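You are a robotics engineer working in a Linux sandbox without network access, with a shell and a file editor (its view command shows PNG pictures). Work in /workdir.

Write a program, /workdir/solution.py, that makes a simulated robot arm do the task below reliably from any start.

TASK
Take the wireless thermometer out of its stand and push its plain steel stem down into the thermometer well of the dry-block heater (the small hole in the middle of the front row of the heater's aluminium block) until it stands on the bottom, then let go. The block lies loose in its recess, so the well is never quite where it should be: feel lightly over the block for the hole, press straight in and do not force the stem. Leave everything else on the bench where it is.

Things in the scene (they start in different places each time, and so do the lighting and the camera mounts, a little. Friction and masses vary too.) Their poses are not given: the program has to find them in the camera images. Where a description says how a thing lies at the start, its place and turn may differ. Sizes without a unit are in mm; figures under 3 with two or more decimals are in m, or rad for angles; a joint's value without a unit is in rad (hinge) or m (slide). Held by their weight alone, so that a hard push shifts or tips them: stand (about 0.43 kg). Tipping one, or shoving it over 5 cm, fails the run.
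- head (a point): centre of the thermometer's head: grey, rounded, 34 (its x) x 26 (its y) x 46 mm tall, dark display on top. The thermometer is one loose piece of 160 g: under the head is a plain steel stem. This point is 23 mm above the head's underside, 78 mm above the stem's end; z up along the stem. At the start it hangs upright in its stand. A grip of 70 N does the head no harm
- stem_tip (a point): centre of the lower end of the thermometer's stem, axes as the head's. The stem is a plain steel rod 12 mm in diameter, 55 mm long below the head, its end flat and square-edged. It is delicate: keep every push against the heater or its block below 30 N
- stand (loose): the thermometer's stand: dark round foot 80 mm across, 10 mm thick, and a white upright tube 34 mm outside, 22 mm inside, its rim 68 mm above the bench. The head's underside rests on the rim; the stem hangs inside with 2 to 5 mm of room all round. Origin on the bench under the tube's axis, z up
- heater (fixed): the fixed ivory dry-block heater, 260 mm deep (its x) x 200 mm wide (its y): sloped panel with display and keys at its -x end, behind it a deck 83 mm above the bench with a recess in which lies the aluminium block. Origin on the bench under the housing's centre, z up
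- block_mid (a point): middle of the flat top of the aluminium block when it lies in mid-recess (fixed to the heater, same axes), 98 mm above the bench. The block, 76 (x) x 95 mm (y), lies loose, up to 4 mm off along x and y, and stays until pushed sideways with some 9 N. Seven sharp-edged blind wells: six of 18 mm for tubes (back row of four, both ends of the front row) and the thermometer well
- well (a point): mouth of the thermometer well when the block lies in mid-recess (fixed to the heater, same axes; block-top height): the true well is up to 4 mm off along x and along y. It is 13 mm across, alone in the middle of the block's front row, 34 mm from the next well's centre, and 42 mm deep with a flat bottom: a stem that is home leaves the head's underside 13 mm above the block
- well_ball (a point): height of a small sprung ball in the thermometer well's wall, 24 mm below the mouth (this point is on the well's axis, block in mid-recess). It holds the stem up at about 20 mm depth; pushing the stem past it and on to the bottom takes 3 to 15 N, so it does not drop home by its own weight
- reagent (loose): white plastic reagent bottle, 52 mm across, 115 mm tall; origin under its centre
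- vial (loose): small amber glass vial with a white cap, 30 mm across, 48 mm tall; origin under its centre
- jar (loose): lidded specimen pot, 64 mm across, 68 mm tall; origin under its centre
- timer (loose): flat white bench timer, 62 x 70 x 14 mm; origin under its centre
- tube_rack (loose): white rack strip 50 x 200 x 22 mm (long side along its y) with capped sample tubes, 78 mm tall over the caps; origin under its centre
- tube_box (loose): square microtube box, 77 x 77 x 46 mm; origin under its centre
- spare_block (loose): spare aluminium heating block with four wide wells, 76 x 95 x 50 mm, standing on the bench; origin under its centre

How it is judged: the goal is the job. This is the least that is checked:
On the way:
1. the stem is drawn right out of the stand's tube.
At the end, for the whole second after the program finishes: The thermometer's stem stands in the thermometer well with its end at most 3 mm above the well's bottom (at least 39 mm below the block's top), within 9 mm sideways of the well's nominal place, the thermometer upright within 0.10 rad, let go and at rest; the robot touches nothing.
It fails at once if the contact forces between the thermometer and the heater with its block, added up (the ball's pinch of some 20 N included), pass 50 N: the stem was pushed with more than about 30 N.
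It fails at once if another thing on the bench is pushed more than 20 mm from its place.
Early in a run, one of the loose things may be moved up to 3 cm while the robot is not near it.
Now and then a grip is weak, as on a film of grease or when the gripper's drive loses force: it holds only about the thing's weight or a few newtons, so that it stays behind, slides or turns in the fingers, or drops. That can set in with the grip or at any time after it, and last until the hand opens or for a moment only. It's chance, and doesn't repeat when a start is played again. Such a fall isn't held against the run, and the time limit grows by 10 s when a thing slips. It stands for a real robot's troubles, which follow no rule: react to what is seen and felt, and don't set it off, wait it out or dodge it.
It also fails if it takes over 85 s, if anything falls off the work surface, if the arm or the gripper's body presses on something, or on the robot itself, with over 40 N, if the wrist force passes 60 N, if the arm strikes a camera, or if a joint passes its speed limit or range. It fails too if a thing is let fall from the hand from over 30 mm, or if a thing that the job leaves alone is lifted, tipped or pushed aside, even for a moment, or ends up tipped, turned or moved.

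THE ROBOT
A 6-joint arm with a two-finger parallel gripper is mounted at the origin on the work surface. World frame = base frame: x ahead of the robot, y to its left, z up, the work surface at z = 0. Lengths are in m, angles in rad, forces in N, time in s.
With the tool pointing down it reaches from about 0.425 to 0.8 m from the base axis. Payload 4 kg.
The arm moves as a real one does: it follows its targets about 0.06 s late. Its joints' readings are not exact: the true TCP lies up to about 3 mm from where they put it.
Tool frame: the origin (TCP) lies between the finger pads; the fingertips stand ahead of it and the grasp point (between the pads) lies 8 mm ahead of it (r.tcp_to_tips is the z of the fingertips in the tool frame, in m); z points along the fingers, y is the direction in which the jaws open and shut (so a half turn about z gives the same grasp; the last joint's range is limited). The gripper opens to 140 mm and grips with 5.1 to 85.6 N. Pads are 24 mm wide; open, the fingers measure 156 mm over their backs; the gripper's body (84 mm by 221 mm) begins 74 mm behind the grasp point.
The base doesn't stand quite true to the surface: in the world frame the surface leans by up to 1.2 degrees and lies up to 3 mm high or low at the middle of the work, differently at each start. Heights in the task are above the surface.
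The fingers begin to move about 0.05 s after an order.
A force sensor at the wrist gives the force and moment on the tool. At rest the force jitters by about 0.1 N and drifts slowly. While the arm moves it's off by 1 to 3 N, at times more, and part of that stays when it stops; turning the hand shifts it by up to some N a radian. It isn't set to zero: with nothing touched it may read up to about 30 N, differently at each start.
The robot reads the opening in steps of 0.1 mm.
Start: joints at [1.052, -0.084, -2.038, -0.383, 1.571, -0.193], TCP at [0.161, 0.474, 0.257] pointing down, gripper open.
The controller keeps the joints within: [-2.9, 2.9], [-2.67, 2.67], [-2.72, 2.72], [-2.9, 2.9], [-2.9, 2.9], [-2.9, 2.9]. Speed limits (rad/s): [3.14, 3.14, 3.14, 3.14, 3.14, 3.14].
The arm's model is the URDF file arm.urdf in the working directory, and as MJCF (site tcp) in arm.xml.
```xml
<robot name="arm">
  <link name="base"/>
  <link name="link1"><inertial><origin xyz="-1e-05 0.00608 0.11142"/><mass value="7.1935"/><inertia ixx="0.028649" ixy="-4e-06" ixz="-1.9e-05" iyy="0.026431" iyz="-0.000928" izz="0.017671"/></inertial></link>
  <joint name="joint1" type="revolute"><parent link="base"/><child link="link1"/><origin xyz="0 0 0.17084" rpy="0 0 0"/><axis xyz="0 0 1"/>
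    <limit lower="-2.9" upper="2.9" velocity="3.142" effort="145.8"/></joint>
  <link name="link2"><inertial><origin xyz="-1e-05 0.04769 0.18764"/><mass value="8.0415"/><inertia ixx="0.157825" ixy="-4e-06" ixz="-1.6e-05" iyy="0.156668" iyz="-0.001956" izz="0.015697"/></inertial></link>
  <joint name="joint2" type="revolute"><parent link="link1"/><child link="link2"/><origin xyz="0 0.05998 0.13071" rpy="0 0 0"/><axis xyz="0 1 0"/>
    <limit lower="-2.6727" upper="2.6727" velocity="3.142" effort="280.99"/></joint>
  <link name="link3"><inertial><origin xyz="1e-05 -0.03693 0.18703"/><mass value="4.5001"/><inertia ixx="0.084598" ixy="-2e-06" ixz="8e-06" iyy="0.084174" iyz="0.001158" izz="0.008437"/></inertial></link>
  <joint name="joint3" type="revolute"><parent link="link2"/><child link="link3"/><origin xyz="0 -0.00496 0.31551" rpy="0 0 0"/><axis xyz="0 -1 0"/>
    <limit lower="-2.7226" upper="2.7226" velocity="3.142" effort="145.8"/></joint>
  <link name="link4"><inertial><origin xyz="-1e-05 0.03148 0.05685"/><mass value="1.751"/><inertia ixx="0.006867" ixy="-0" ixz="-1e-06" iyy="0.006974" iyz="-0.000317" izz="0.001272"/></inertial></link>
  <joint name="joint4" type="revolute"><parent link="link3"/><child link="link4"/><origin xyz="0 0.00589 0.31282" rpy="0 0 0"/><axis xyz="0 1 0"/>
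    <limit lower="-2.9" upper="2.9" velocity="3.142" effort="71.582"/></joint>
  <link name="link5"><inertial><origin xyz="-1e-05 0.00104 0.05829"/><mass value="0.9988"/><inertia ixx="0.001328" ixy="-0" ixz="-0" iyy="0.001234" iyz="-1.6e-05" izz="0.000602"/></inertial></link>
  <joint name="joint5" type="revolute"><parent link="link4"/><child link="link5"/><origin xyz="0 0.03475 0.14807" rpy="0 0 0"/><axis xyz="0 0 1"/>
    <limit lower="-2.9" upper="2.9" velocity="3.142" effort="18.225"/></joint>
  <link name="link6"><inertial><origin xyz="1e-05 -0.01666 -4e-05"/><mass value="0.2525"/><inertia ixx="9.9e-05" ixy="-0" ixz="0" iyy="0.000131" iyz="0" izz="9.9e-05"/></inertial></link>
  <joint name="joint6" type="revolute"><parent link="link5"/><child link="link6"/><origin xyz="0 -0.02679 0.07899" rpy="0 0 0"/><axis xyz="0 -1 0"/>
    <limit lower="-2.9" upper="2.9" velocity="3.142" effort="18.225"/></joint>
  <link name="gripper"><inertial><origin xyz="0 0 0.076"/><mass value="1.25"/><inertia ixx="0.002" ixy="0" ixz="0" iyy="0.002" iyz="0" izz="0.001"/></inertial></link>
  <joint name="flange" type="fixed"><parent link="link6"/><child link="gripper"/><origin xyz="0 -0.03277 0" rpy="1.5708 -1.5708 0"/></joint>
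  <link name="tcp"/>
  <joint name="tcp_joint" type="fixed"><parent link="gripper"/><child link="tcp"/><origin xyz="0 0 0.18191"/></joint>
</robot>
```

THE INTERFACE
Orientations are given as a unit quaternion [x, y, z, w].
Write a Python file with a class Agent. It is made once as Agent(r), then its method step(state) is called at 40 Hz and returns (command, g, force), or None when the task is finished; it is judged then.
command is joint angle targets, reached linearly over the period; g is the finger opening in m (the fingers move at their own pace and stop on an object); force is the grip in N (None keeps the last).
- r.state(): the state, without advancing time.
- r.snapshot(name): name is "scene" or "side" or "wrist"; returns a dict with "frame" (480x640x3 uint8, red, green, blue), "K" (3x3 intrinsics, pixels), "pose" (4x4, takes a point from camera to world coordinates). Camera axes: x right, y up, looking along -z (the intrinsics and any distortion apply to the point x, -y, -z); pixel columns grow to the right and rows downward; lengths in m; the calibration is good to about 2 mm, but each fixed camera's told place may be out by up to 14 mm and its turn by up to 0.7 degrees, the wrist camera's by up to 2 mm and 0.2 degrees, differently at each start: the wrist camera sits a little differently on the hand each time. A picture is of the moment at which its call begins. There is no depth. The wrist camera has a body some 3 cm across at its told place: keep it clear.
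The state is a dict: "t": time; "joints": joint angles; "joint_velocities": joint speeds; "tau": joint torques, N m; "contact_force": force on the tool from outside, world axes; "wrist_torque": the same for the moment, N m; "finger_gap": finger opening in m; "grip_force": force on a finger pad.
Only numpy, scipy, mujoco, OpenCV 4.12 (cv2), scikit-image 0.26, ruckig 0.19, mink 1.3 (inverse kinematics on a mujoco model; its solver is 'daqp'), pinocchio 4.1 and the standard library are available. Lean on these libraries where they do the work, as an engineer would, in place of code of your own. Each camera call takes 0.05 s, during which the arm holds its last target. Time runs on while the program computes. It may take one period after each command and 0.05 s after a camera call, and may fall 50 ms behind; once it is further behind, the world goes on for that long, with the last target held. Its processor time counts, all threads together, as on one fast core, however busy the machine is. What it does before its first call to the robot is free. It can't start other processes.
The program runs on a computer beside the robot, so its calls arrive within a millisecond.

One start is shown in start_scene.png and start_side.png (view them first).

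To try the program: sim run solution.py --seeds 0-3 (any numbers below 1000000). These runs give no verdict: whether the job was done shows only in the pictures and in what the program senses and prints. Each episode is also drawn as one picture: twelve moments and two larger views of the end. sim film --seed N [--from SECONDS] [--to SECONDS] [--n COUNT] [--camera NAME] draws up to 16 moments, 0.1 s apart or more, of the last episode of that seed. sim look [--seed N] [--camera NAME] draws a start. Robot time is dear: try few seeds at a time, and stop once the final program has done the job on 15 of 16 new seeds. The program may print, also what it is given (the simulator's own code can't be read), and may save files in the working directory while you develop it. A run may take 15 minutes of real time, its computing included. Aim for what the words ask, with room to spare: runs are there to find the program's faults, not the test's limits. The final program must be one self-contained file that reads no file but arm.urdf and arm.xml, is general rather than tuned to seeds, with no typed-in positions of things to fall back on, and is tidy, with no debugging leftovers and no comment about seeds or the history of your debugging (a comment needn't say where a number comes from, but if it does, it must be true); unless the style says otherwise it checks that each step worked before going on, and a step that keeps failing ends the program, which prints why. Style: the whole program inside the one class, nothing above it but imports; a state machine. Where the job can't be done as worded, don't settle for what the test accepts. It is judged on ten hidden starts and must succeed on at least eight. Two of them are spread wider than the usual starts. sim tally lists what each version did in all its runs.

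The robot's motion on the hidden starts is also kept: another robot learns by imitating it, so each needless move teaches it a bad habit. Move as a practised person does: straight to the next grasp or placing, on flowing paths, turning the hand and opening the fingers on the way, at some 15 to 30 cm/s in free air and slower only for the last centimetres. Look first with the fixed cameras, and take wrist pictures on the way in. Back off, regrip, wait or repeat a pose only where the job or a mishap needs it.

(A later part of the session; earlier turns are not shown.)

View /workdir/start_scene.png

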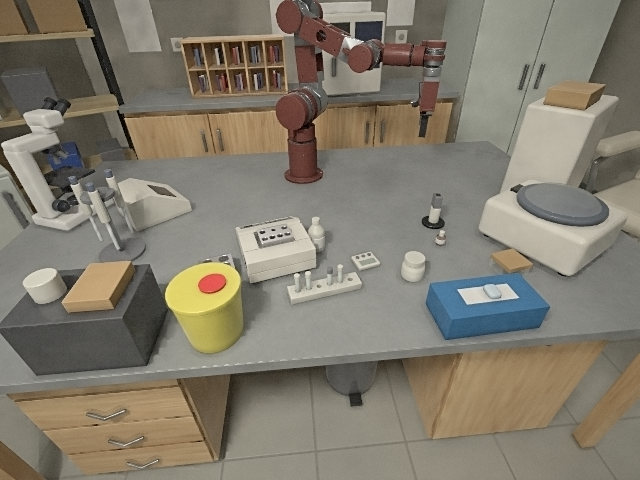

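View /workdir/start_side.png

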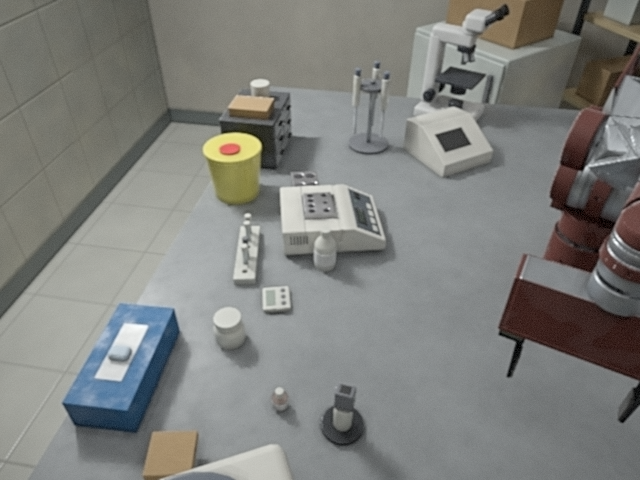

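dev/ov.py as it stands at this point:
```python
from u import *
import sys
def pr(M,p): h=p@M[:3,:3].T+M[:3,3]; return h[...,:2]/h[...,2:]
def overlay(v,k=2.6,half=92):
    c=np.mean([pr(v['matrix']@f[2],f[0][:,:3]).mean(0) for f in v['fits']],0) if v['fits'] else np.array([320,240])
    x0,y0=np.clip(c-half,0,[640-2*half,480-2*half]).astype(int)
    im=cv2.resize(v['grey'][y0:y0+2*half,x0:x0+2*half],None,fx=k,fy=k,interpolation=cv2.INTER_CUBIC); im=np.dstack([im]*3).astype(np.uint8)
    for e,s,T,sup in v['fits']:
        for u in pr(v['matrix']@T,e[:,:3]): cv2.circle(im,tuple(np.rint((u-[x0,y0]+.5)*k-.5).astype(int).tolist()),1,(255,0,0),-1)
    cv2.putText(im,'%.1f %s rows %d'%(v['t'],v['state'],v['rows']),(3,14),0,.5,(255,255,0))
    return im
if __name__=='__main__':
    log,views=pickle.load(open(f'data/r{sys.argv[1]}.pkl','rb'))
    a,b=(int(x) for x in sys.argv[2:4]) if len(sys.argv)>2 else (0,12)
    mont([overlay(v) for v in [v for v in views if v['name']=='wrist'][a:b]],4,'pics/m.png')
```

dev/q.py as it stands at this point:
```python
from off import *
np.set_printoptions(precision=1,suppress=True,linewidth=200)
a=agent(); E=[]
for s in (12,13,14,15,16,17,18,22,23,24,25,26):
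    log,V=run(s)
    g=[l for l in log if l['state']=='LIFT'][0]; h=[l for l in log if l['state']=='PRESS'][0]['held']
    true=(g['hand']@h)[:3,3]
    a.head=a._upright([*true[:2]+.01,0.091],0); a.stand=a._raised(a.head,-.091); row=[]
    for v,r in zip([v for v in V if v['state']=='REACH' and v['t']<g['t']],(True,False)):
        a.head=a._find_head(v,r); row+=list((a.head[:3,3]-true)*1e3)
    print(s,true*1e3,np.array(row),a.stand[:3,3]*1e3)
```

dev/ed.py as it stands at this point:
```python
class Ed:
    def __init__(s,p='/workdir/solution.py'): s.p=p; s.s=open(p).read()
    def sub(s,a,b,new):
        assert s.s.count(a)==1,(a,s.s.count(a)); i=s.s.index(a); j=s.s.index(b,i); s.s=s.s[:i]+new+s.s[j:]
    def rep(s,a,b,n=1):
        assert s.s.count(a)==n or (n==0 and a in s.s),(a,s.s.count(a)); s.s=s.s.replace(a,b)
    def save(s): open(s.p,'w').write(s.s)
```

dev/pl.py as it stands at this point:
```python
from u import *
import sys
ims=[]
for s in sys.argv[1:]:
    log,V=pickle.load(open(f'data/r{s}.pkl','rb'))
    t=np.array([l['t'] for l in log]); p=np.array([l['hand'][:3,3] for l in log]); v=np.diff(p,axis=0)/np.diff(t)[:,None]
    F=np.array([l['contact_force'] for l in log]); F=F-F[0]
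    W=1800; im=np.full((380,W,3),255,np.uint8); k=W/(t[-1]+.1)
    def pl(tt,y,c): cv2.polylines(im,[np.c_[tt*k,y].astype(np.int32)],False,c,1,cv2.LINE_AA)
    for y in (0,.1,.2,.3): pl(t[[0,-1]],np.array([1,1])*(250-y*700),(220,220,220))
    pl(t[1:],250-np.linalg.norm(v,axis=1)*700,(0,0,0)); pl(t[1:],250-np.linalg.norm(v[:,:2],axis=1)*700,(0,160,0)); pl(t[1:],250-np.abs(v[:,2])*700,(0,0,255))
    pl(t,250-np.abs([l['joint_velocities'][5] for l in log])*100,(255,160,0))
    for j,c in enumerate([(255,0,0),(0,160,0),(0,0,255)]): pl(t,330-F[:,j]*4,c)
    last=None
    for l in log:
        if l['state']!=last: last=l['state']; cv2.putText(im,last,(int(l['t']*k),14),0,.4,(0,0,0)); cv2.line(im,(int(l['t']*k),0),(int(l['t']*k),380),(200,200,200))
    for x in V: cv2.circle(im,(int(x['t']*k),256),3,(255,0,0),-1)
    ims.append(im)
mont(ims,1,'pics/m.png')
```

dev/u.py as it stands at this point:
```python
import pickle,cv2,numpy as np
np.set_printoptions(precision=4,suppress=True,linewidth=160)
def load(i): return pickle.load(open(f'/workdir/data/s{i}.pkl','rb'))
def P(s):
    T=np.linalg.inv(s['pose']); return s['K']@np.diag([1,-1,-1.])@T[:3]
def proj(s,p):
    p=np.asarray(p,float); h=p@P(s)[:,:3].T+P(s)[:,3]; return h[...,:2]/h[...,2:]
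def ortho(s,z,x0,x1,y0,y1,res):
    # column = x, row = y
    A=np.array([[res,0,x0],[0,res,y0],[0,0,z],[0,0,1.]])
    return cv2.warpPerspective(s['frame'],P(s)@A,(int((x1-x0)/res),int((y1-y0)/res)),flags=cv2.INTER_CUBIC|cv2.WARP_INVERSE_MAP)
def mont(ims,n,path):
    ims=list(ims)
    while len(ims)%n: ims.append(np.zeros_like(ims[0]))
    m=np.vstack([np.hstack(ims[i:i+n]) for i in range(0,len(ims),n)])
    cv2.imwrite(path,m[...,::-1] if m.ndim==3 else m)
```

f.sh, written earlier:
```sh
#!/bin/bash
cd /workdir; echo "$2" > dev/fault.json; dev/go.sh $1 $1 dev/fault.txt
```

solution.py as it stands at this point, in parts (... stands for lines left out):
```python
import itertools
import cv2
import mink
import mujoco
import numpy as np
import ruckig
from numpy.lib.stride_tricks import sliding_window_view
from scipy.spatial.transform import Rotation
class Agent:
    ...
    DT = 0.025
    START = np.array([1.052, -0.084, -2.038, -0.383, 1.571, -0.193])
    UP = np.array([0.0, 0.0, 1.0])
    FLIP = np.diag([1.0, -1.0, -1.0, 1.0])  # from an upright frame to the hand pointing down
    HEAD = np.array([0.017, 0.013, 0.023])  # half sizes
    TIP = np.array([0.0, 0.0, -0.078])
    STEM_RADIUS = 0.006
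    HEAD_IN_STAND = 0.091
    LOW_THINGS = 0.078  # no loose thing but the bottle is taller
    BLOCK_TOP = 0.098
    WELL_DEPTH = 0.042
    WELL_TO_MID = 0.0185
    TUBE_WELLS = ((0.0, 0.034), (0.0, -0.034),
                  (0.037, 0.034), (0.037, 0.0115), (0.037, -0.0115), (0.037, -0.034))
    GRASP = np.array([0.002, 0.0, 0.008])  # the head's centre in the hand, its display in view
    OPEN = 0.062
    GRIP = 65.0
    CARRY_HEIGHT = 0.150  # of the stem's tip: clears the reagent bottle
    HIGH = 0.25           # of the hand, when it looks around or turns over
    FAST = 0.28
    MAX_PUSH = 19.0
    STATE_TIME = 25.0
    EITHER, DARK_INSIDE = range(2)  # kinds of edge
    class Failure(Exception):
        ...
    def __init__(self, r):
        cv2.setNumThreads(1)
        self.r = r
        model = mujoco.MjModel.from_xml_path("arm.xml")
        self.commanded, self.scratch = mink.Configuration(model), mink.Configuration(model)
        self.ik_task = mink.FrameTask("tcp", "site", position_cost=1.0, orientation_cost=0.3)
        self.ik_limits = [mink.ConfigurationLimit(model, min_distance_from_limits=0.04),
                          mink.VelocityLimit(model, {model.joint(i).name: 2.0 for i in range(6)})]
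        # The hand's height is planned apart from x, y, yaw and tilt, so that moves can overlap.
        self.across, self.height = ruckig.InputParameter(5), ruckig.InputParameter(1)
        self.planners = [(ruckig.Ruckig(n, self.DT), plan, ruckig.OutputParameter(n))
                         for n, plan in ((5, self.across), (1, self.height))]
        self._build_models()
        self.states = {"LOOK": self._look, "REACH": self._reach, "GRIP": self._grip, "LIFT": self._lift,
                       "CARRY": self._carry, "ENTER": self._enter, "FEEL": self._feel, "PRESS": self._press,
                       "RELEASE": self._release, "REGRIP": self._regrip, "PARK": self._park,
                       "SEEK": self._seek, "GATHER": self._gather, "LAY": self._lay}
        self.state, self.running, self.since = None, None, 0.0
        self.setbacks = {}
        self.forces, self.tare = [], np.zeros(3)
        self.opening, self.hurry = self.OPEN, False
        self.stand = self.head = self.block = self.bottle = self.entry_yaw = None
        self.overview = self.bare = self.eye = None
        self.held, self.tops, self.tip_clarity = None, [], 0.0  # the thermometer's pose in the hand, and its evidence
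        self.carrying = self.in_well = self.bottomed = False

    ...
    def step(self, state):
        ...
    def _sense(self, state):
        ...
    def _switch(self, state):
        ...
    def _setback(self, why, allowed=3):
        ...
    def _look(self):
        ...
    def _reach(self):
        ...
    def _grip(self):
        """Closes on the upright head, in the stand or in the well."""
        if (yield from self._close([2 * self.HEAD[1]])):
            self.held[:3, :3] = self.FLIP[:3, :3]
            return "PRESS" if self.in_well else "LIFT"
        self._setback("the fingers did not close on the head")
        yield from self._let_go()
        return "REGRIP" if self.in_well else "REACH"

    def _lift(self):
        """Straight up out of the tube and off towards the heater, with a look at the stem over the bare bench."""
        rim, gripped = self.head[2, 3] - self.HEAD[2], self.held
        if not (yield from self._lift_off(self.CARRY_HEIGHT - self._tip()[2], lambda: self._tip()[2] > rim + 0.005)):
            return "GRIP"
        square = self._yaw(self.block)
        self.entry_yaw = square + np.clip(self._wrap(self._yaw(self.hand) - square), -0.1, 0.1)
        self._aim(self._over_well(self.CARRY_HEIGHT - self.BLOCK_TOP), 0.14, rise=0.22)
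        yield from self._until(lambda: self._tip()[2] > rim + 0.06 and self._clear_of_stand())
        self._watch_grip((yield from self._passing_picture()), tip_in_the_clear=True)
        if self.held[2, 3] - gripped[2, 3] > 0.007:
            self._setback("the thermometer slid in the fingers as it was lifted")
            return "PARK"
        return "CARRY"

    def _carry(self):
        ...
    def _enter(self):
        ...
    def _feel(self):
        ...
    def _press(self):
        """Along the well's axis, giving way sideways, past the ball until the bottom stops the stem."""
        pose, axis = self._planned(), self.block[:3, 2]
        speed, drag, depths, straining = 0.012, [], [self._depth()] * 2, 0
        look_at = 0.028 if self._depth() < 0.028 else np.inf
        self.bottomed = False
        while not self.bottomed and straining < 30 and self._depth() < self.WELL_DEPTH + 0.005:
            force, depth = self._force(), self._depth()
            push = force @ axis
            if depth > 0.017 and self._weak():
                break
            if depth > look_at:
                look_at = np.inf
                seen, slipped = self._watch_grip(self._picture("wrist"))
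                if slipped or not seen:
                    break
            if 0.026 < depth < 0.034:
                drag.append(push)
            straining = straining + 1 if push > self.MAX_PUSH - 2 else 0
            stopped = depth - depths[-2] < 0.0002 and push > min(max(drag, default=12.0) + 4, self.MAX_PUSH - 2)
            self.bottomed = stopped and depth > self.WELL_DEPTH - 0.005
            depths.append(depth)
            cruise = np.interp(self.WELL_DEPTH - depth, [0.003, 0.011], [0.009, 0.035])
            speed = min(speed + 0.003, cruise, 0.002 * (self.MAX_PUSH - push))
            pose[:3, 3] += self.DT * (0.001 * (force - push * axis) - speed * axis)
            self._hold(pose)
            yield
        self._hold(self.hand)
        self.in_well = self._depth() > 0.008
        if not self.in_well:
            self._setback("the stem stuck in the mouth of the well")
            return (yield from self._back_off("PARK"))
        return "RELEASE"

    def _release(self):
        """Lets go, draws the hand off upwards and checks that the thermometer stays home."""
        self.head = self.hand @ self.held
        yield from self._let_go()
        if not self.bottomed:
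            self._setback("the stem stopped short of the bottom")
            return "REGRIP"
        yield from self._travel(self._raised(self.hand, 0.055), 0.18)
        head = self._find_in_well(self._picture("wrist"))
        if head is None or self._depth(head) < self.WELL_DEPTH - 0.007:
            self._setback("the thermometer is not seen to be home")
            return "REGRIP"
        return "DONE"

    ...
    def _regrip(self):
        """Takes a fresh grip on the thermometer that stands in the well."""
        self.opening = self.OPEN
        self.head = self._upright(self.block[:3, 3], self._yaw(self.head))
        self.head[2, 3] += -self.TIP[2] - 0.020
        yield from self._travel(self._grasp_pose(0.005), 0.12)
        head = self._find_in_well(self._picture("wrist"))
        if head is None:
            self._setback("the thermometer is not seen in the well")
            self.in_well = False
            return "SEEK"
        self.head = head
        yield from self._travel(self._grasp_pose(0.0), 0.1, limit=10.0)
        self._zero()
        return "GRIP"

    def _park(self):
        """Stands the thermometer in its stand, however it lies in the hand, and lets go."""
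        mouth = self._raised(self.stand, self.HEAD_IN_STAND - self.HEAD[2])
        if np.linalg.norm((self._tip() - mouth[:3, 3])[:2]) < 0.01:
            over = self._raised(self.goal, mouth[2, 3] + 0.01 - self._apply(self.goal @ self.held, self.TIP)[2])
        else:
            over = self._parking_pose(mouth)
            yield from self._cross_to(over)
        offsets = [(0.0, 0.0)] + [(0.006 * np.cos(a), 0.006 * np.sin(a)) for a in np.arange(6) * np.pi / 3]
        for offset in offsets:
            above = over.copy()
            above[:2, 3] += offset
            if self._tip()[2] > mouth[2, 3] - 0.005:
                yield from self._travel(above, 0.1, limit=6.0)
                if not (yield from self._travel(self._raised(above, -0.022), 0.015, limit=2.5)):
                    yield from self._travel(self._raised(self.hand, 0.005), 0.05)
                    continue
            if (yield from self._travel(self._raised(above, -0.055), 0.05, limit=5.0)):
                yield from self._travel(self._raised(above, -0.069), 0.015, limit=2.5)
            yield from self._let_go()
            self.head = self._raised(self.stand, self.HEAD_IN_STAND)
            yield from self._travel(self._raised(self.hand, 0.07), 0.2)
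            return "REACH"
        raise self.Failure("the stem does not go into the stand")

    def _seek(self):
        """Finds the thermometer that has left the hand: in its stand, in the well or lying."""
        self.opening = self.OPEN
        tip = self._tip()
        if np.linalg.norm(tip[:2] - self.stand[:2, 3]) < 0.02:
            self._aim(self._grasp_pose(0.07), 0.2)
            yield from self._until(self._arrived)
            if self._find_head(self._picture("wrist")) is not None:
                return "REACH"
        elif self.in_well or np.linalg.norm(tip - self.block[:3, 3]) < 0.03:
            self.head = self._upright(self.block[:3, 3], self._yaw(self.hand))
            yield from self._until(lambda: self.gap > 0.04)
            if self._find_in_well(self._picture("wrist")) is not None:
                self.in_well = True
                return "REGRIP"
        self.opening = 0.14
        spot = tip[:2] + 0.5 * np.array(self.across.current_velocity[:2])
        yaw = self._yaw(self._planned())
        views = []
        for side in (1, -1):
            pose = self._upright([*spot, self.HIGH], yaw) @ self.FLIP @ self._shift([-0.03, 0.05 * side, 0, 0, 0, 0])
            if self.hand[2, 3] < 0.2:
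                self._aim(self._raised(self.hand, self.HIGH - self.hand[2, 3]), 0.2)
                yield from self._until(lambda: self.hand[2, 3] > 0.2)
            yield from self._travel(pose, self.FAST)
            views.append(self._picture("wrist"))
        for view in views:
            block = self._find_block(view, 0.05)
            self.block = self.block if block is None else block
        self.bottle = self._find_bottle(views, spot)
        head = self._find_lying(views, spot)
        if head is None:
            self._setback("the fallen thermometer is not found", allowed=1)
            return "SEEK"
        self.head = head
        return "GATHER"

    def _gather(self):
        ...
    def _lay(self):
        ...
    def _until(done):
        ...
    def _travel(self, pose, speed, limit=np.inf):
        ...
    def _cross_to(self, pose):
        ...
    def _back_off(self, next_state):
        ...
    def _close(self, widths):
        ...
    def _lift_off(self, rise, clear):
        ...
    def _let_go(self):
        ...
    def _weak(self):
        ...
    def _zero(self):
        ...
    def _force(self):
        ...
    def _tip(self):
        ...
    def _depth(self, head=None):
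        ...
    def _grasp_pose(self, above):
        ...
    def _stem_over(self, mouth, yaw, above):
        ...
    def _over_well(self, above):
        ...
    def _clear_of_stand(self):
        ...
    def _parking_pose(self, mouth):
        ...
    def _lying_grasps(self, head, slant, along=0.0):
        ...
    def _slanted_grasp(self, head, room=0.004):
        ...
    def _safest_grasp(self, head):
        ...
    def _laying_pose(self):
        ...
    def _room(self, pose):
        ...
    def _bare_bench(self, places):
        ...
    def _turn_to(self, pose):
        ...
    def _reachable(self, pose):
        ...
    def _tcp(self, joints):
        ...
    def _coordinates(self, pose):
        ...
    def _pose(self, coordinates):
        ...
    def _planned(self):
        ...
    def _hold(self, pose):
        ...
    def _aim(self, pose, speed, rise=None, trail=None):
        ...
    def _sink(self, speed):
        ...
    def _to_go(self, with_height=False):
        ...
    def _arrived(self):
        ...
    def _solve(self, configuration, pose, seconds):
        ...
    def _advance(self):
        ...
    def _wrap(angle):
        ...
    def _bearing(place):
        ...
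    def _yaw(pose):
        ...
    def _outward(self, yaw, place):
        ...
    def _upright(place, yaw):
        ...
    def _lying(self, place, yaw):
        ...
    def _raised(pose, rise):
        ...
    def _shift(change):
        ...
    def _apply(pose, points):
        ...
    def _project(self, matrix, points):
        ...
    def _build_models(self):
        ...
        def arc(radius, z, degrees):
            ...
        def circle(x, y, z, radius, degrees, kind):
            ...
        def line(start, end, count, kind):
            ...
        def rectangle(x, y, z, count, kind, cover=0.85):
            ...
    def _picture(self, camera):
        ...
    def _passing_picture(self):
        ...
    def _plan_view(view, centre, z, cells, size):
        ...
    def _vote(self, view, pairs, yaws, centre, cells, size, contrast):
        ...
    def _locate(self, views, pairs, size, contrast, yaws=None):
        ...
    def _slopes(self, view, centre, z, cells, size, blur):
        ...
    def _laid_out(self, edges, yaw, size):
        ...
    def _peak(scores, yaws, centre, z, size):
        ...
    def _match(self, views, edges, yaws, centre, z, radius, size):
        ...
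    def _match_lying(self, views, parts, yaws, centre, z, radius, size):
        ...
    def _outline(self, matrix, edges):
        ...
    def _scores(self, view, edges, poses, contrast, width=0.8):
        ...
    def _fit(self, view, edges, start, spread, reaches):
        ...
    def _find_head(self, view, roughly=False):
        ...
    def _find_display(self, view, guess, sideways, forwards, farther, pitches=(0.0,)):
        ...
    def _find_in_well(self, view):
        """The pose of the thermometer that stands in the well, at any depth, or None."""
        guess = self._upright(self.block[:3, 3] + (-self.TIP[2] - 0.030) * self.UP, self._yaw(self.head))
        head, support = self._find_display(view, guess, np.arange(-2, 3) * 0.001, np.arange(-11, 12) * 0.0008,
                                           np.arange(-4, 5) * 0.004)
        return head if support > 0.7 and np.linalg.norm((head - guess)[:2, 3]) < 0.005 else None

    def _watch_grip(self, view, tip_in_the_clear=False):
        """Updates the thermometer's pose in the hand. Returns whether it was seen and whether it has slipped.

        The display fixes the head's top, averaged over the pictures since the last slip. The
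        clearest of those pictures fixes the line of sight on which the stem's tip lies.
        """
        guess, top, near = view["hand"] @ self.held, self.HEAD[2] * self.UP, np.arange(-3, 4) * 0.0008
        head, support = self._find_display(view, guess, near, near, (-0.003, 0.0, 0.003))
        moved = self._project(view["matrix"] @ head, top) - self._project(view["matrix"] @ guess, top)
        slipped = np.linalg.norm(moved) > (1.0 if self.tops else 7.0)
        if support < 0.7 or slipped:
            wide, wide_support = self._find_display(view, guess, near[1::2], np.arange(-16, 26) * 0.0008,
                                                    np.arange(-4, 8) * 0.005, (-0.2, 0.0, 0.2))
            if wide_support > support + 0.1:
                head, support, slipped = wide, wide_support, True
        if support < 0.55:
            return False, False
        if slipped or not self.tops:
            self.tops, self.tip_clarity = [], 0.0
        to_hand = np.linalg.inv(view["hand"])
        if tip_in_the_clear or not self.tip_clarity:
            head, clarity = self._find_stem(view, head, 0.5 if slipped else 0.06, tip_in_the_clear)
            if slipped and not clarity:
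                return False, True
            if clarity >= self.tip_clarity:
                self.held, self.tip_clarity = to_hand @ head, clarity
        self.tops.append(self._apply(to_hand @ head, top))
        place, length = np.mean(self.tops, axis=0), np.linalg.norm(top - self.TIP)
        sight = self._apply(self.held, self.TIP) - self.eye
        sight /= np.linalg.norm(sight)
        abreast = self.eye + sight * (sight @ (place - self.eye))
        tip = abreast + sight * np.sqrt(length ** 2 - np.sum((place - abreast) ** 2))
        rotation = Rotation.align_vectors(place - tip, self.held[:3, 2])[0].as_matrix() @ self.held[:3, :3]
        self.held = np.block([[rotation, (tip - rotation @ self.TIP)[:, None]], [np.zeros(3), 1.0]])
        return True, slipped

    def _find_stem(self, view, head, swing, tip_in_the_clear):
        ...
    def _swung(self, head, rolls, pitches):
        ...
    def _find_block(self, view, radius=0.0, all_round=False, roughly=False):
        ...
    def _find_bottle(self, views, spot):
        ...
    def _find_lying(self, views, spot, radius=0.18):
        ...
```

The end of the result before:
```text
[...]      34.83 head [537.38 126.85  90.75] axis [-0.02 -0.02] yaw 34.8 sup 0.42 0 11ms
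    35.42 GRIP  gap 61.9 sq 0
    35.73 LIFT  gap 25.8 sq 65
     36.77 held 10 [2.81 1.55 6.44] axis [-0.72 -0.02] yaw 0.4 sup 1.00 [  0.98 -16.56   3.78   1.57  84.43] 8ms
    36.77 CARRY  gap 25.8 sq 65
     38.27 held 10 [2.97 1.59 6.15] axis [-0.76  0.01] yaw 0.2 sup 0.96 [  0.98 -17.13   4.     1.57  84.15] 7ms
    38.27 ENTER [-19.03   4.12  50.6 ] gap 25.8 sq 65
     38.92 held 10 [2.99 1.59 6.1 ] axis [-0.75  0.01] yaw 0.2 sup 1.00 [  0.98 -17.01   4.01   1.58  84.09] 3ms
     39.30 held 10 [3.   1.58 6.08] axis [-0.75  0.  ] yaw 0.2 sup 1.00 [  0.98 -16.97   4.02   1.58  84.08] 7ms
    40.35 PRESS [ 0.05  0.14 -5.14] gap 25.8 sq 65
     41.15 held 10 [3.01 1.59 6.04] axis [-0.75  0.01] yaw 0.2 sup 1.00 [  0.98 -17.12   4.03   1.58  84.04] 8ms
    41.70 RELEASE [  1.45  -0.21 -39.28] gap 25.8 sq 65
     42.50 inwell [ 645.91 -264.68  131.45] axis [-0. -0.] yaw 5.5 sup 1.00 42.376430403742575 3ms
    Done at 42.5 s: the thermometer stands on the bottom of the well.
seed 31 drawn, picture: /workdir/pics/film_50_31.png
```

```bash
cd /workdir && cat > dev/q.py <<'E'
from ov import *
ims=[]
log,views=pickle.load(open(f'data/r30.pkl','rb'))
for v in [v for v in views if v['state'] in('REGRIP','SEEK')][:4]:
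    ims.append(overlay(v,3.4,70)); print(v['t'],v['hand'][:3,3].round(4),[(round(f[3],2),(f[1][:3,3]*1e3).round(1),(f[2][:3,3]*1e3).round(1)) for f in v['fits']])
print(log[-1]['block'][:3,3])
mont(ims,4,'pics/m.png')
E
python dev/q.py; sim tally | tail -3
```

View /workdir/pics/m.png

```text
8.7333 [ 0.6218 -0.1572  0.1667] [(np.float64(1.0), array([ 618.5, -157.9,  151.8]), array([ 618.2, -158.2,  151. ]))]
8.7333 [ 0.6222 -0.158   0.1677] [(np.float64(0.75), array([ 615.3, -157.5,  144.5]), array([ 617.6, -158.2,  149.8]))]
10.0083 [ 0.5954 -0.21    0.2498] []
10.9333 [ 0.5941 -0.1113  0.2502] [(np.float64(0.88), array([ 626.1, -158.4,   96.5]), array([ 623.8, -158. ,   96.2])), (np.float64(0.98), array([ 625.8, -158. ,   96.2]), array([ 624.8, -157.7,   96. ]))]
[ 0.6256 -0.1577  0.0949]
version 13, dev/logged.py: 4 runs, on seeds 23-26; peak wrist force 14 N, highest fall 0 mm, largest shift of a thing to be left alone 0 mm
version 14, dev/logged.py: 5 runs, on seeds 27-31; peak wrist force 18 N, highest fall 94 mm, largest shift of a thing to be left alone 0 mm
The program as it stands hasn't run.
```

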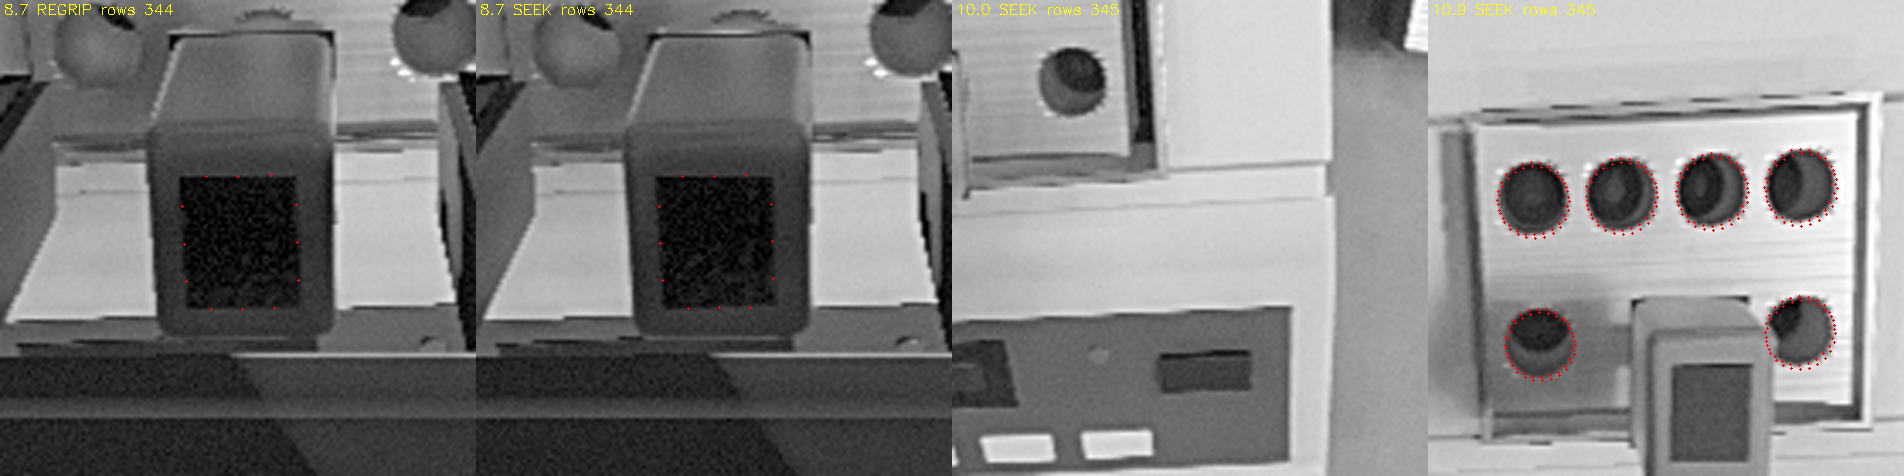

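```bash
cd /workdir && cat > dev/p.py <<'E'
from ed import Ed
e=Ed()
e.sub('''        head, support = self._find_display(view, guess, np.arange(-2, 3) * 0.001''','''    def _watch_grip(''','''        head, support = self._find_display(view, guess, np.arange(-6, 7) * 0.001, np.arange(-14, 15) * 0.001,
                                           np.arange(-3, 4) * 0.005)
        return head if support > 0.7 and np.linalg.norm((head - guess)[:2, 3]) < 0.012 else None

''')
e.sub('''        """Closes on the upright head, in the stand or in the well."""''','''    def _lift(self):''','''        """Closes on the head in the stand."""
        if (yield from self._close([2 * self.HEAD[1]])):
            self.held[:3, :3] = self.FLIP[:3, :3]
            return "LIFT"
        self._setback("the fingers did not close on the head")
        yield from self._let_go()
        return "REACH"

''')
e.sub('''        """Takes a fresh grip on the thermometer that stands in the well."""''','''    def _park(self):''','''        """Takes a fresh grip on the thermometer that stands in the well, and rights it."""
        self.opening = self.OPEN
        pivot = self._upright(self.block[:3, 3] - 0.01 * self.UP, self._yaw(self.head))
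        self.head = self._raised(pivot, -self.TIP[2] - 0.01)
        yield from self._travel(self._grasp_pose(0.005), 0.12)
        head = self._find_in_well(self._picture("wrist"))
        if head is None:
            self._setback("the thermometer is not seen in the well")
            return "SEEK"
        # Resting on the ball, it leans. The closing fingers take out the lean along y, the arm that along x.
        pivot[:3, :3] = self._upright(0, self._yaw(head))[:3, :3]
        x, _, z = self._apply(np.linalg.inv(pivot) @ head, self.HEAD[2] * self.UP)
        self.head = (pivot @ self._shift([0, 0, 0, 0, np.arctan2(x, z), 0])
                     @ self._shift([0, 0, np.hypot(x, z) - self.HEAD[2], 0, 0, 0]))
        yield from self._travel(self._grasp_pose(0.0), 0.1, limit=10.0)
        if not (yield from self._close([2 * self.HEAD[1]])):
            self._setback("the fingers did not close on the head")
            yield from self._let_go()
            return "REGRIP"
        self.entry_yaw = self._yaw(self.hand)
        yield from self._travel(self._over_well(-self._depth()), 0.03, limit=8.0)
        return "PRESS"

''')
e.rep('''        self.in_well = self._depth() > 0.008
        if not self.in_well:
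''','''        if self._depth() < 0.008:
''')
e.rep('''        elif self.in_well or np.linalg.norm(tip - self.block[:3, 3]) < 0.03:''','''        elif np.linalg.norm((tip - self.block[:3, 3])[:2]) < 0.02:''')
e.rep('''                self.in_well = True
''','')
e.rep('self.carrying = self.in_well = self.bottomed = False','self.carrying = self.bottomed = False')
e.rep('''depth > self.WELL_DEPTH - 0.005
''','''depth > self.WELL_DEPTH - 0.007
''')
e.rep('''self._depth(head) < self.WELL_DEPTH - 0.007:''','''self._depth(head) < self.WELL_DEPTH - 0.010:''')
e.save()
E
python dev/p.py; grep -n in_well solution.py; dev/f.sh 30 '{"state":"PRESS","when":"s._depth()>0.010","n":25,"force":5.1}' | grep -v ' block \| head '; dev/f.sh 32 '{"state":"ENTER","when":"s._depth()>0.002","n":14,"gap":0.03}' | grep -v ' block \| head '; python dev/pl.py 30 32
```

```text
322:        head = self._find_in_well(self._picture("wrist"))
336:        head = self._find_in_well(self._picture("wrist"))
391:            if self._find_in_well(self._picture("wrist")) is not None:
1054:    def _find_in_well(self, view):
seed 30: ran (13.0 s)
  peaks (forces smoothed over 0.04 s; joint_speed as a share of its limit): {'wrist_N': 12.54, 'joint_speed': 0.35}
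    0.00 LOOK  gap 140.5 sq 0
    0.12 REACH  gap 140.5 sq 0
    2.88 GRIP  gap 61.9 sq 0
    3.17 LIFT  gap 25.8 sq 65
     4.58 held 10 [1.5  0.05 9.4 ] axis [-0.4  -0.08] yaw -0.4 sup 1.00 [  0.98 -13.6    2.03   0.16  87.4 ] 11ms
    4.58 CARRY  gap 25.8 sq 65
     5.72 held 10 [1.41 0.01 9.61] axis [-0.41 -0.1 ] yaw -0.4 sup 1.00 [  0.98 -13.18   1.97   0.15  87.61] 7ms
    5.72 ENTER [ 4.26 23.69 47.87] gap 25.8 sq 65
     6.40 held 10 [ 1.37 -0.    9.73] axis [-0.42 -0.11] yaw -0.4 sup 1.00 [  0.98 -13.02   1.94   0.14  87.73] 7ms
     7.03 held 10 [1.4  0.   9.67] axis [-0.41 -0.1 ] yaw -0.4 sup 1.00 [  0.98 -13.52   1.96   0.14  87.67] 4ms
    7.88 PRESS [-0.03  0.27 -5.31] gap 25.8 sq 65
    FAULT 8.1 [ 624.36 -158.19   85.88]
    8.30 RELEASE [  0.18   0.12 -17.25] gap 26.0 sq 5
    8.4 s: the stem stopped short of the bottom
    8.45 REGRIP [  0.     0.16 -18.07] gap 39.8 sq 0
     8.72 inwell [ 619.63 -157.06  151.83] axis [-0.01  0.  ] yaw -0.1 sup 1.00 22.011396038900347 20ms
    9.78 PRESS [  0.24   0.09 -21.83] gap 25.8 sq 65
     10.10 held 10 [ 2.85 -0.25  5.39] axis [-2.59 -0.02] yaw 0.0 sup 0.92 [  0.1  -17.58   6.38  -0.22  83.31] 11ms
    10.85 RELEASE [  0.41   0.35 -40.67] gap 25.8 sq 65
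     11.65 inwell [ 622.97 -157.46  131.44] axis [-0. -0.] yaw -0.7 sup 1.00 42.466024486412394 12ms
    Done at 11.7 s: the thermometer stands on the bottom of the well.
seed 30 drawn, picture: /workdir/pics/film_51_30.png
seed 32: ran (15.2 s)
  peaks (forces smoothed over 0.04 s; joint_speed as a share of its limit): {'wrist_N': 25.43, 'joint_speed': 0.24}
    0.00 LOOK  gap 140.5 sq 0
    0.12 REACH  gap 140.5 sq 0
    2.65 GRIP  gap 61.9 sq 0
    2.95 LIFT  gap 25.8 sq 65
     4.05 held 10 [ 2.15 -0.25  7.16] axis [-0.08 -0.  ] yaw -0.6 sup 1.00 [  0.99 -15.84   2.26  -0.25  85.16] 12ms
    4.05 CARRY  gap 25.8 sq 65
     5.03 held 10 [ 2.   -0.24  7.42] axis [-0.14  0.02] yaw -0.6 sup 1.00 [  0.99 -15.32   2.18  -0.27  85.42] 16ms
    5.03 ENTER [-14.18  31.63  51.85] gap 25.8 sq 65
     5.60 held 10 [ 2.   -0.26  7.4 ] axis [-0.14  0.  ] yaw -0.6 sup 1.00 [  0.99 -15.65   2.19  -0.26  85.4 ] 7ms
     6.12 held 10 [ 1.96 -0.25  7.46] axis [-0.15  0.01] yaw -0.6 sup 1.00 [  0.99 -15.35   2.17  -0.27  85.46] 7ms
    FAULT 6.85 [486.94   5.13  94.88]
    7.10 PRESS [ 0.34 -0.19 -5.1 ] gap 29.9 sq 0
    10.93 RELEASE [  1.17  -0.3  -21.29] gap 25.6 sq 65
    11.1 s: the stem stopped short of the bottom
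    11.07 REGRIP [ -0.58  -0.28 -23.07] gap 39.4 sq 0
     11.40 inwell [488.83   4.76 136.28] axis [ 0. -0.] yaw 5.6 sup 1.00 38.87694691809047 40ms
    12.57 PRESS [ -0.37  -0.01 -38.95] gap 25.8 sq 65
    13.03 RELEASE [ -0.01   0.01 -39.22] gap 25.8 sq 65
     13.85 inwell [488.87   5.   137.34] axis [-0. -0.] yaw 5.2 sup 1.00 37.815886074919376 23ms
    Done at 13.8 s: the thermometer stands on the bottom of the well.
seed 32 drawn, picture: /workdir/pics/film_52_32.png
```

View /workdir/pics/m.png

```bash
cd /workdir && cat > dev/q.py <<'E'
from u import *
import sys
log,V=pickle.load(open(f'data/r{sys.argv[1]}.pkl','rb'))
np.set_printoptions(precision=1,suppress=True,linewidth=200)
for l in [l for l in log if l['state']=='PRESS'][::int(sys.argv[2])]:
    print('%.2f'%l['t'],l['rel']*1e3,'gap %.1f sq %.0f'%(l['finger_gap']*1e3,l['grip_force']),np.array(l['contact_force'])-l['tare'],(l['plan']-l['hand'])[:3,3]*1e3)
E
python dev/q.py 32 3; python dev/q.py 26 1
```

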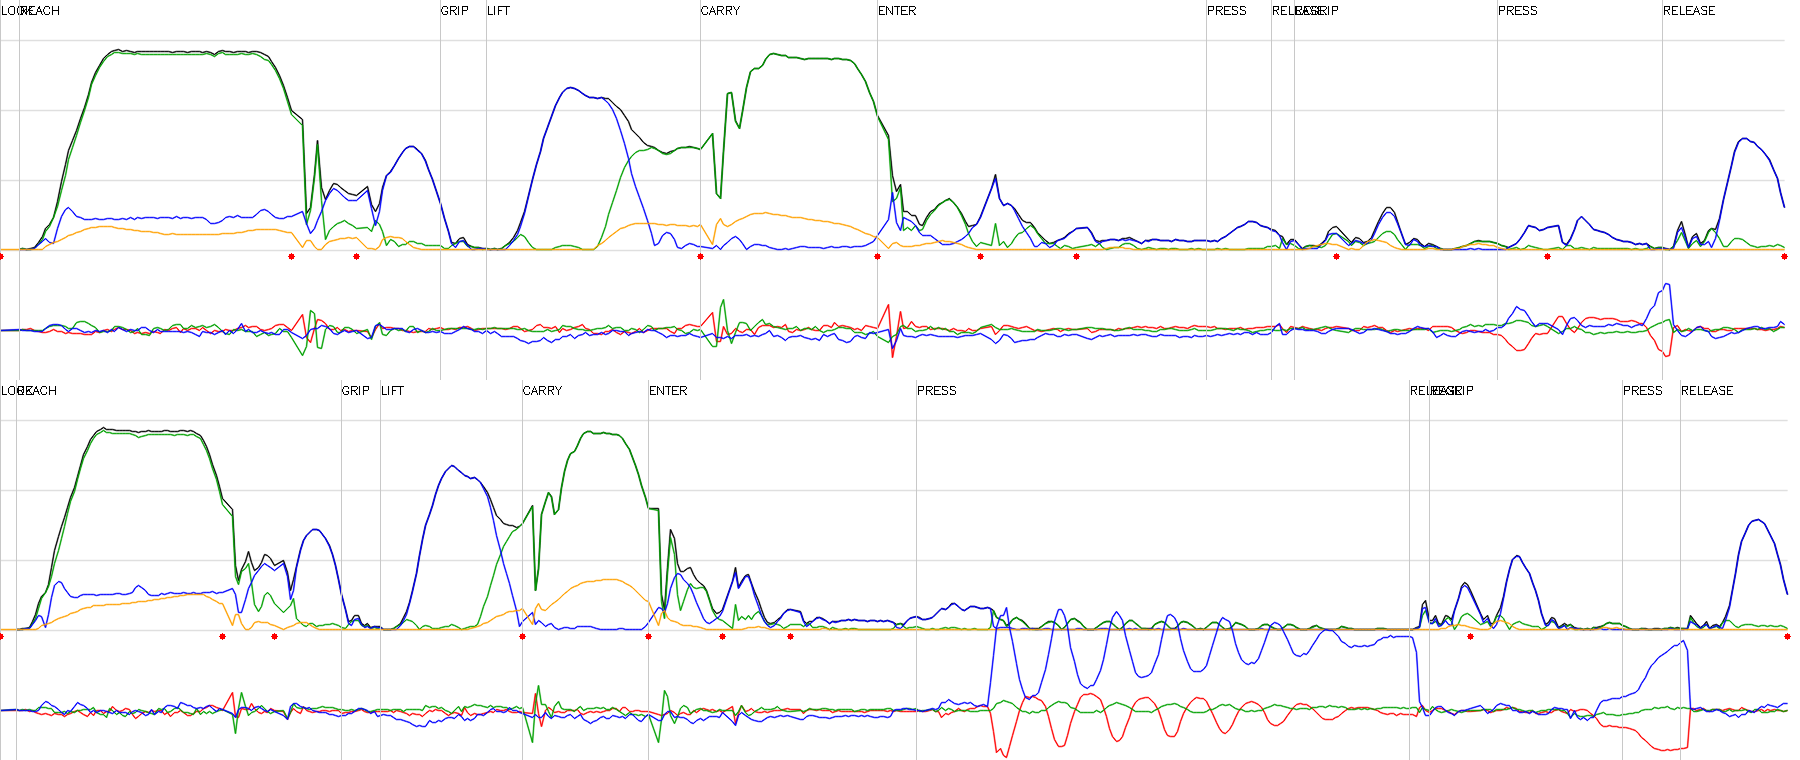

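```text
7.10 [ 0.3 -0.2 -5.1] gap 29.9 sq 0 [-0.2  0.   1.4] [-0.3  0.1 -1.4]
7.17 [ 0.2 -0.2 -6.3] gap 29.9 sq 0 [-0.3 -0.4  1.4] [-0.2  0.  -1.8]
7.25 [ 0.3 -0.2 -7.7] gap 30.0 sq 0 [-0.2 -0.6  1.8] [-0.4  0.  -2.7]
7.33 [ 0.5 -0.3 -9.8] gap 25.6 sq 65 [-0.9 -0.2  3.4] [-0.5  0.1 -3. ]
7.40 [  0.3  -0.3 -12.5] gap 25.6 sq 65 [-0.2 -0.7  3.3] [-0.4  0.1 -2.6]
7.47 [  0.3  -0.3 -14.8] gap 25.6 sq 65 [-0.2 -0.2  3.6] [-0.4  0.1 -2.7]
7.55 [  0.3  -0.3 -17.2] gap 25.6 sq 65 [ 0.5 -0.6  2.8] [-0.4  0.1 -2.6]
7.62 [  0.3  -0.3 -19.6] gap 25.6 sq 65 [ 0.8 -0.5  3. ] [-0.3  0.  -2.7]
7.70 [  1.3  -0.3 -21. ] gap 25.6 sq 65 [-5.4  0.2 15.2] [-1.1  0.1 -3.1]
7.78 [  2.7  -0.3 -21.1] gap 25.6 sq 65 [-11.3   2.2  25.1] [-3.   0.2 -2.5]
7.85 [  2.   -0.2 -21.1] gap 25.6 sq 65 [-6.4  1.4 18.7] [-3.   0.2 -1.6]
7.92 [  0.8  -0.3 -21. ] gap 25.6 sq 65 [ 1.9 -0.5  6.8] [-2.   0.3 -1.5]
8.00 [  0.5  -0.4 -21. ] gap 25.6 sq 65 [ 3.5 -0.7  5.1] [-1.5  0.2 -2. ]
8.07 [  0.7  -0.3 -21.1] gap 25.6 sq 65 [ 2.3 -0.4  8.4] [-1.5  0.2 -3.1]
8.15 [  1.7  -0.3 -21.2] gap 25.6 sq 65 [-4.5  0.8 19.5] [-2.3  0.2 -3.7]
8.22 [  2.3  -0.3 -21.2] gap 25.6 sq 65 [-9.1  1.7 26.8] [-3.4  0.4 -2.9]
8.30 [  1.5  -0.3 -21.2] gap 25.6 sq 65 [-3.4  0.5 17.3] [-3.2  0.4 -2.1]
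8.38 [  0.4  -0.3 -21.1] gap 25.6 sq 65 [ 3.3 -0.9  8.3] [-2.2  0.3 -2. ]
8.45 [  0.3  -0.4 -21.1] gap 25.6 sq 65 [ 4.2 -0.8  7.6] [-1.8  0.3 -2.5]
8.53 [  0.6  -0.3 -21.1] gap 25.6 sq 65 [ 2.7 -0.7 11.4] [-1.8  0.3 -3.6]
8.60 [  1.7  -0.3 -21.3] gap 25.6 sq 65 [-4.5  1.  22. ] [-2.7  0.3 -3.9]
8.68 [  2.1  -0.3 -21.3] gap 25.6 sq 65 [-7.6  1.5 25.2] [-3.5  0.4 -3. ]
8.75 [  1.3  -0.3 -21.2] gap 25.6 sq 65 [-1.7  0.4 16.6] [-3.3  0.5 -2.5]
8.82 [  0.5  -0.3 -21.1] gap 25.6 sq 65 [ 2.8 -0.6 10.1] [-2.5  0.4 -2.6]
8.90 [  0.5  -0.4 -21.1] gap 25.6 sq 65 [ 3.2 -0.7 10.2] [-2.2  0.4 -3.4]
8.97 [  1.   -0.3 -21.2] gap 25.6 sq 65 [ 0.   0.2 15.5] [-2.5  0.3 -4.2]
9.05 [  1.9  -0.3 -21.3] gap 25.6 sq 65 [-6.4  1.2 25.1] [-3.5  0.4 -3.9]
9.12 [  1.8  -0.3 -21.3] gap 25.6 sq 65 [-5.2  1.1 23.3] [-3.8  0.5 -3.1]
9.20 [  0.8  -0.3 -21.2] gap 25.6 sq 65 [ 0.9 -0.  13.7] [-3.1  0.5 -2.8]
9.28 [  0.5  -0.4 -21.1] gap 25.6 sq 65 [ 3.2 -0.9 11.1] [-2.6  0.4 -3.3]
9.35 [  0.6  -0.3 -21.2] gap 25.6 sq 65 [ 2.1 -0.6 12.8] [-2.5  0.4 -4.2]
9.43 [  1.5  -0.3 -21.3] gap 25.6 sq 65 [-3.1  0.4 21. ] [-3.3  0.4 -4.4]
9.50 [  1.8  -0.3 -21.3] gap 25.6 sq 65 [-5.7  1.  24.2] [-3.9  0.5 -3.7]
9.57 [  1.3  -0.3 -21.2] gap 25.6 sq 65 [-1.9  0.2 18.2] [-3.7  0.5 -3.3]
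9.65 [  0.6  -0.3 -21.2] gap 25.6 sq 65 [ 1.8 -0.6 13.1] [-3.1  0.5 -3.4]
9.72 [  0.6  -0.3 -21.2] gap 25.6 sq 65 [ 2.  -0.6 13.2] [-3.   0.4 -4.2]
9.80 [  1.1  -0.3 -21.3] gap 25.6 sq 65 [-0.7  0.2 18.4] [-3.3  0.4 -4.7]
9.88 [  1.6  -0.3 -21.3] gap 25.6 sq 65 [-3.9  1.1 23.3] [-3.9  0.5 -4.2]
9.95 [  1.5  -0.3 -21.3] gap 25.6 sq 65 [-2.8  0.7 21.2] [-4.   0.6 -3.7]
10.03 [  0.9  -0.3 -21.2] gap 25.6 sq 65 [ 0.8  0.2 15.7] [-3.5  0.5 -3.7]
10.10 [  0.7  -0.3 -21.2] gap 25.6 sq 65 [ 1.4  0.1 15.7] [-3.3  0.6 -4.3]
10.18 [  0.9  -0.3 -21.3] gap 25.6 sq 65 [ 0.4  0.3 17.6] [-3.4  0.6 -4.7]
10.25 [  1.3  -0.3 -21.3] gap 25.6 sq 65 [-2.   0.7 21.2] [-3.8  0.6 -4.5]
10.32 [  1.3  -0.3 -21.3] gap 25.6 sq 65 [-2.4  0.8 21.5] [-3.9  0.6 -4.1]
10.40 [  1.1  -0.3 -21.3] gap 25.6 sq 65 [-0.9  0.6 18.8] [-3.9  0.7 -4. ]
10.47 [  0.9  -0.3 -21.3] gap 25.6 sq 65 [ 0.6  0.  17.2] [-3.7  0.7 -4.2]
10.55 [  0.9  -0.3 -21.3] gap 25.6 sq 65 [ 0.6 -0.  17.5] [-3.6  0.7 -4.4]
10.62 [  0.9  -0.3 -21.3] gap 25.6 sq 65 [ 0.5  0.  17.8] [-3.6  0.7 -4.6]
10.70 [  1.1  -0.3 -21.3] gap 25.6 sq 65 [-0.7  0.2 19.2] [-3.7  0.7 -4.7]
10.78 [  1.2  -0.3 -21.3] gap 25.6 sq 65 [-0.7  0.5 20.2] [-3.8  0.7 -4.5]
10.85 [  1.2  -0.3 -21.3] gap 25.6 sq 65 [-0.7  0.3 19.9] [-3.9  0.7 -4.4]
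12.57 [ -0.4  -0.  -39. ] gap 25.8 sq 65 [-4.1 -0.5  3.6] [ 0.  -0.1 -0.1]
12.65 [ -0.3   0.  -39. ] gap 25.8 sq 65 [-4.5 -0.3  4.3] [-0.1 -0.1 -0.8]
12.72 [ -0.2  -0.  -39. ] gap 25.8 sq 65 [-6.5  0.4  6.8] [-0.5 -0.1 -1.4]
12.80 [  0.    0.  -39.1] gap 25.8 sq 65 [-8.9  0.9 11.3] [-1.2 -0.1 -2. ]
12.88 [  0.1  -0.  -39.1] gap 25.8 sq 65 [-9.9  1.3 13.8] [-1.8  0.  -2.7]
12.95 [  0.    0.  -39.2] gap 25.8 sq 65 [-9.8  0.9 15.5] [-2.3  0.1 -3.2]
7.70 [-0.1 -0.1 -5.1] gap 25.8 sq 65 [ 0.7 -0.   0.2] [-0.1  0.  -1.1]
7.72 [-0.1 -0.1 -5.4] gap 25.8 sq 65 [ 0.8 -0.   0.1] [-0.   0.  -1.2]
7.75 [-0.1 -0.1 -5.7] gap 25.8 sq 65 [ 0.6 -0.2 -0.1] [-0.   0.  -1.4]
7.78 [-0.1 -0.1 -6.1] gap 25.8 sq 65 [ 0.5  0.  -0.1] [-0.   0.  -1.6]
7.80 [-0.  -0.1 -6.5] gap 25.8 sq 65 [0.5 0.1 0. ] [-0.1  0.  -1.9]
7.83 [-0.  -0.1 -7. ] gap 25.8 sq 65 [ 0.4  0.5 -0. ] [-0.   0.  -2.1]
7.85 [-0.  -0.2 -7.6] gap 25.8 sq 65 [0.5 0.5 0.1] [-0.   0.1 -2.4]
7.88 [-0.  -0.2 -8.3] gap 25.8 sq 65 [0.8 0.4 0. ] [-0.   0.1 -2.6]
7.90 [-0.  -0.2 -9.1] gap 25.8 sq 65 [ 0.5  0.1 -0.4] [-0.   0.1 -2.7]
7.92 [-0.  -0.2 -9.9] gap 25.8 sq 65 [ 0.6  0.3 -0.4] [ 0.   0.1 -2.7]
7.95 [ -0.   -0.2 -10.8] gap 25.8 sq 65 [ 0.7 -0.3 -1. ] [ 0.   0.1 -2.6]
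7.97 [ -0.1  -0.1 -11.8] gap 25.8 sq 65 [ 0.6 -0.1 -0.7] [ 0.1  0.1 -2.6]
8.00 [ -0.1  -0.1 -12.7] gap 25.8 sq 65 [ 1.  -0.3 -1. ] [ 0.1  0.1 -2.5]
8.03 [ -0.1  -0.2 -13.6] gap 25.8 sq 65 [ 0.8 -0.5 -0.6] [ 0.1  0.1 -2.4]
8.05 [ -0.1  -0.2 -14.5] gap 25.8 sq 65 [ 0.9 -0.2  0. ] [ 0.1  0.1 -2.4]
8.07 [ -0.   -0.2 -15.4] gap 25.8 sq 65 [ 1.1 -0.2  0.1] [ 0.1  0.1 -2.4]
8.10 [ -0.   -0.1 -16.3] gap 25.8 sq 65 [ 0.8 -0.   0.4] [ 0.1  0.1 -2.4]
8.12 [  0.2  -0.1 -17.1] gap 25.8 sq 65 [ 1.1 -0.   0.2] [-0.   0.  -2.5]
8.15 [  0.4  -0.1 -17.8] gap 25.8 sq 65 [1.4 0.3 1. ] [-0.2  0.  -2.7]
8.18 [  0.6  -0.3 -18.4] gap 25.8 sq 65 [-0.2  0.1  3.3] [-0.3  0.2 -2.9]
8.20 [  0.8  -0.5 -19.1] gap 25.8 sq 65 [-2.   1.2  5.2] [-0.5  0.3 -3. ]
8.22 [  0.8  -0.5 -19.9] gap 25.8 sq 65 [-2.4  0.9  5.3] [-0.6  0.4 -2.9]
8.25 [  0.7  -0.4 -20.9] gap 25.8 sq 65 [-1.4  0.7  3.9] [-0.5  0.3 -2.6]
8.28 [  0.5  -0.3 -21.8] gap 25.8 sq 65 [-0.1  0.   2.5] [-0.4  0.2 -2.4]
8.30 [  0.5  -0.3 -22.6] gap 25.8 sq 65 [ 0.5 -0.3  2.6] [-0.4  0.3 -2.5]
8.32 [  0.5  -0.3 -23.2] gap 25.8 sq 65 [0.  0.1 3.3] [-0.4  0.3 -2.7]
8.35 [  0.5  -0.3 -23.9] gap 25.8 sq 65 [-0.6  0.6  3.4] [-0.4  0.3 -2.8]
8.38 [  0.5  -0.3 -24.6] gap 25.8 sq 65 [-0.6  0.7  3.1] [-0.4  0.3 -2.8]
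8.40 [  0.4  -0.3 -25.5] gap 25.8 sq 65 [-0.1  0.2  2.8] [-0.3  0.3 -2.7]
8.43 [  0.4  -0.3 -26.4] gap 25.8 sq 65 [0.2 0.4 3. ] [-0.3  0.3 -2.6]
8.45 [  0.4  -0.3 -27.2] gap 25.8 sq 65 [0.  0.4 3. ] [-0.3  0.3 -2.7]
8.47 [  0.4  -0.3 -28. ] gap 25.8 sq 65 [-0.1  0.3  3.1] [-0.3  0.3 -2.7]
8.50 [  0.4  -0.3 -28.7] gap 25.8 sq 65 [ 0.3 -0.1  2.9] [-0.2  0.3 -2.6]
8.57 [  0.1  -0.1 -30.8] gap 25.8 sq 65 [ 3.1 -0.9  0.7] [ 0.   0.2 -1.3]
8.60 [  0.2  -0.2 -30.9] gap 25.8 sq 65 [ 2.6 -0.7 -0. ] [ 0.   0.2 -2.1]
8.62 [  0.4  -0.3 -31.1] gap 25.8 sq 65 [-0.2  0.1  3.3] [-0.1  0.2 -2.8]
8.65 [  0.5  -0.4 -31.6] gap 25.8 sq 65 [-1.1  0.4  4.1] [-0.2  0.3 -3. ]
8.68 [  0.4  -0.4 -32.6] gap 25.8 sq 65 [-0.6  0.5  3.4] [-0.2  0.3 -2.8]
8.70 [  0.2  -0.3 -33.7] gap 25.8 sq 65 [ 0.7 -0.1  2.1] [-0.   0.3 -2.3]
8.72 [  0.2  -0.3 -34.7] gap 25.8 sq 65 [ 1.1 -0.3  2. ] [ 0.   0.2 -2. ]
8.75 [  0.2  -0.2 -35.4] gap 25.8 sq 65 [ 1.4 -0.1  2. ] [ 0.   0.2 -1.7]
8.78 [  0.2  -0.2 -36.1] gap 25.8 sq 65 [ 1.3 -0.6  2.2] [ 0.1  0.2 -1.5]
8.80 [  0.2  -0.2 -36.8] gap 25.8 sq 65 [ 1.2 -0.7  2.2] [ 0.1  0.2 -1.2]
8.82 [  0.1  -0.2 -37.4] gap 25.8 sq 65 [ 1.4 -0.5  1.9] [ 0.1  0.2 -1. ]
8.85 [  0.2  -0.3 -37.8] gap 25.8 sq 65 [ 1.  -0.   2.2] [ 0.1  0.2 -0.9]
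8.88 [  0.2  -0.3 -38.2] gap 25.8 sq 65 [ 1.2 -0.4  2.2] [ 0.2  0.2 -0.8]
8.90 [  0.2  -0.3 -38.6] gap 25.8 sq 65 [ 0.8 -0.2  2.6] [ 0.2  0.2 -0.7]
8.93 [  0.2  -0.3 -38.9] gap 25.8 sq 65 [ 0.6 -0.1  1.9] [ 0.2  0.2 -0.6]
8.95 [  0.2  -0.3 -39.2] gap 25.8 sq 65 [-0.6  0.6  4.8] [ 0.1  0.2 -0.5]
8.97 [  0.4  -0.4 -39.2] gap 25.8 sq 65 [-2.6  1.   7.5] [-0.   0.2 -0.7]
9.00 [  0.5  -0.4 -39.2] gap 25.8 sq 65 [-4.2  1.5  9.7] [-0.2  0.3 -0.9]
```

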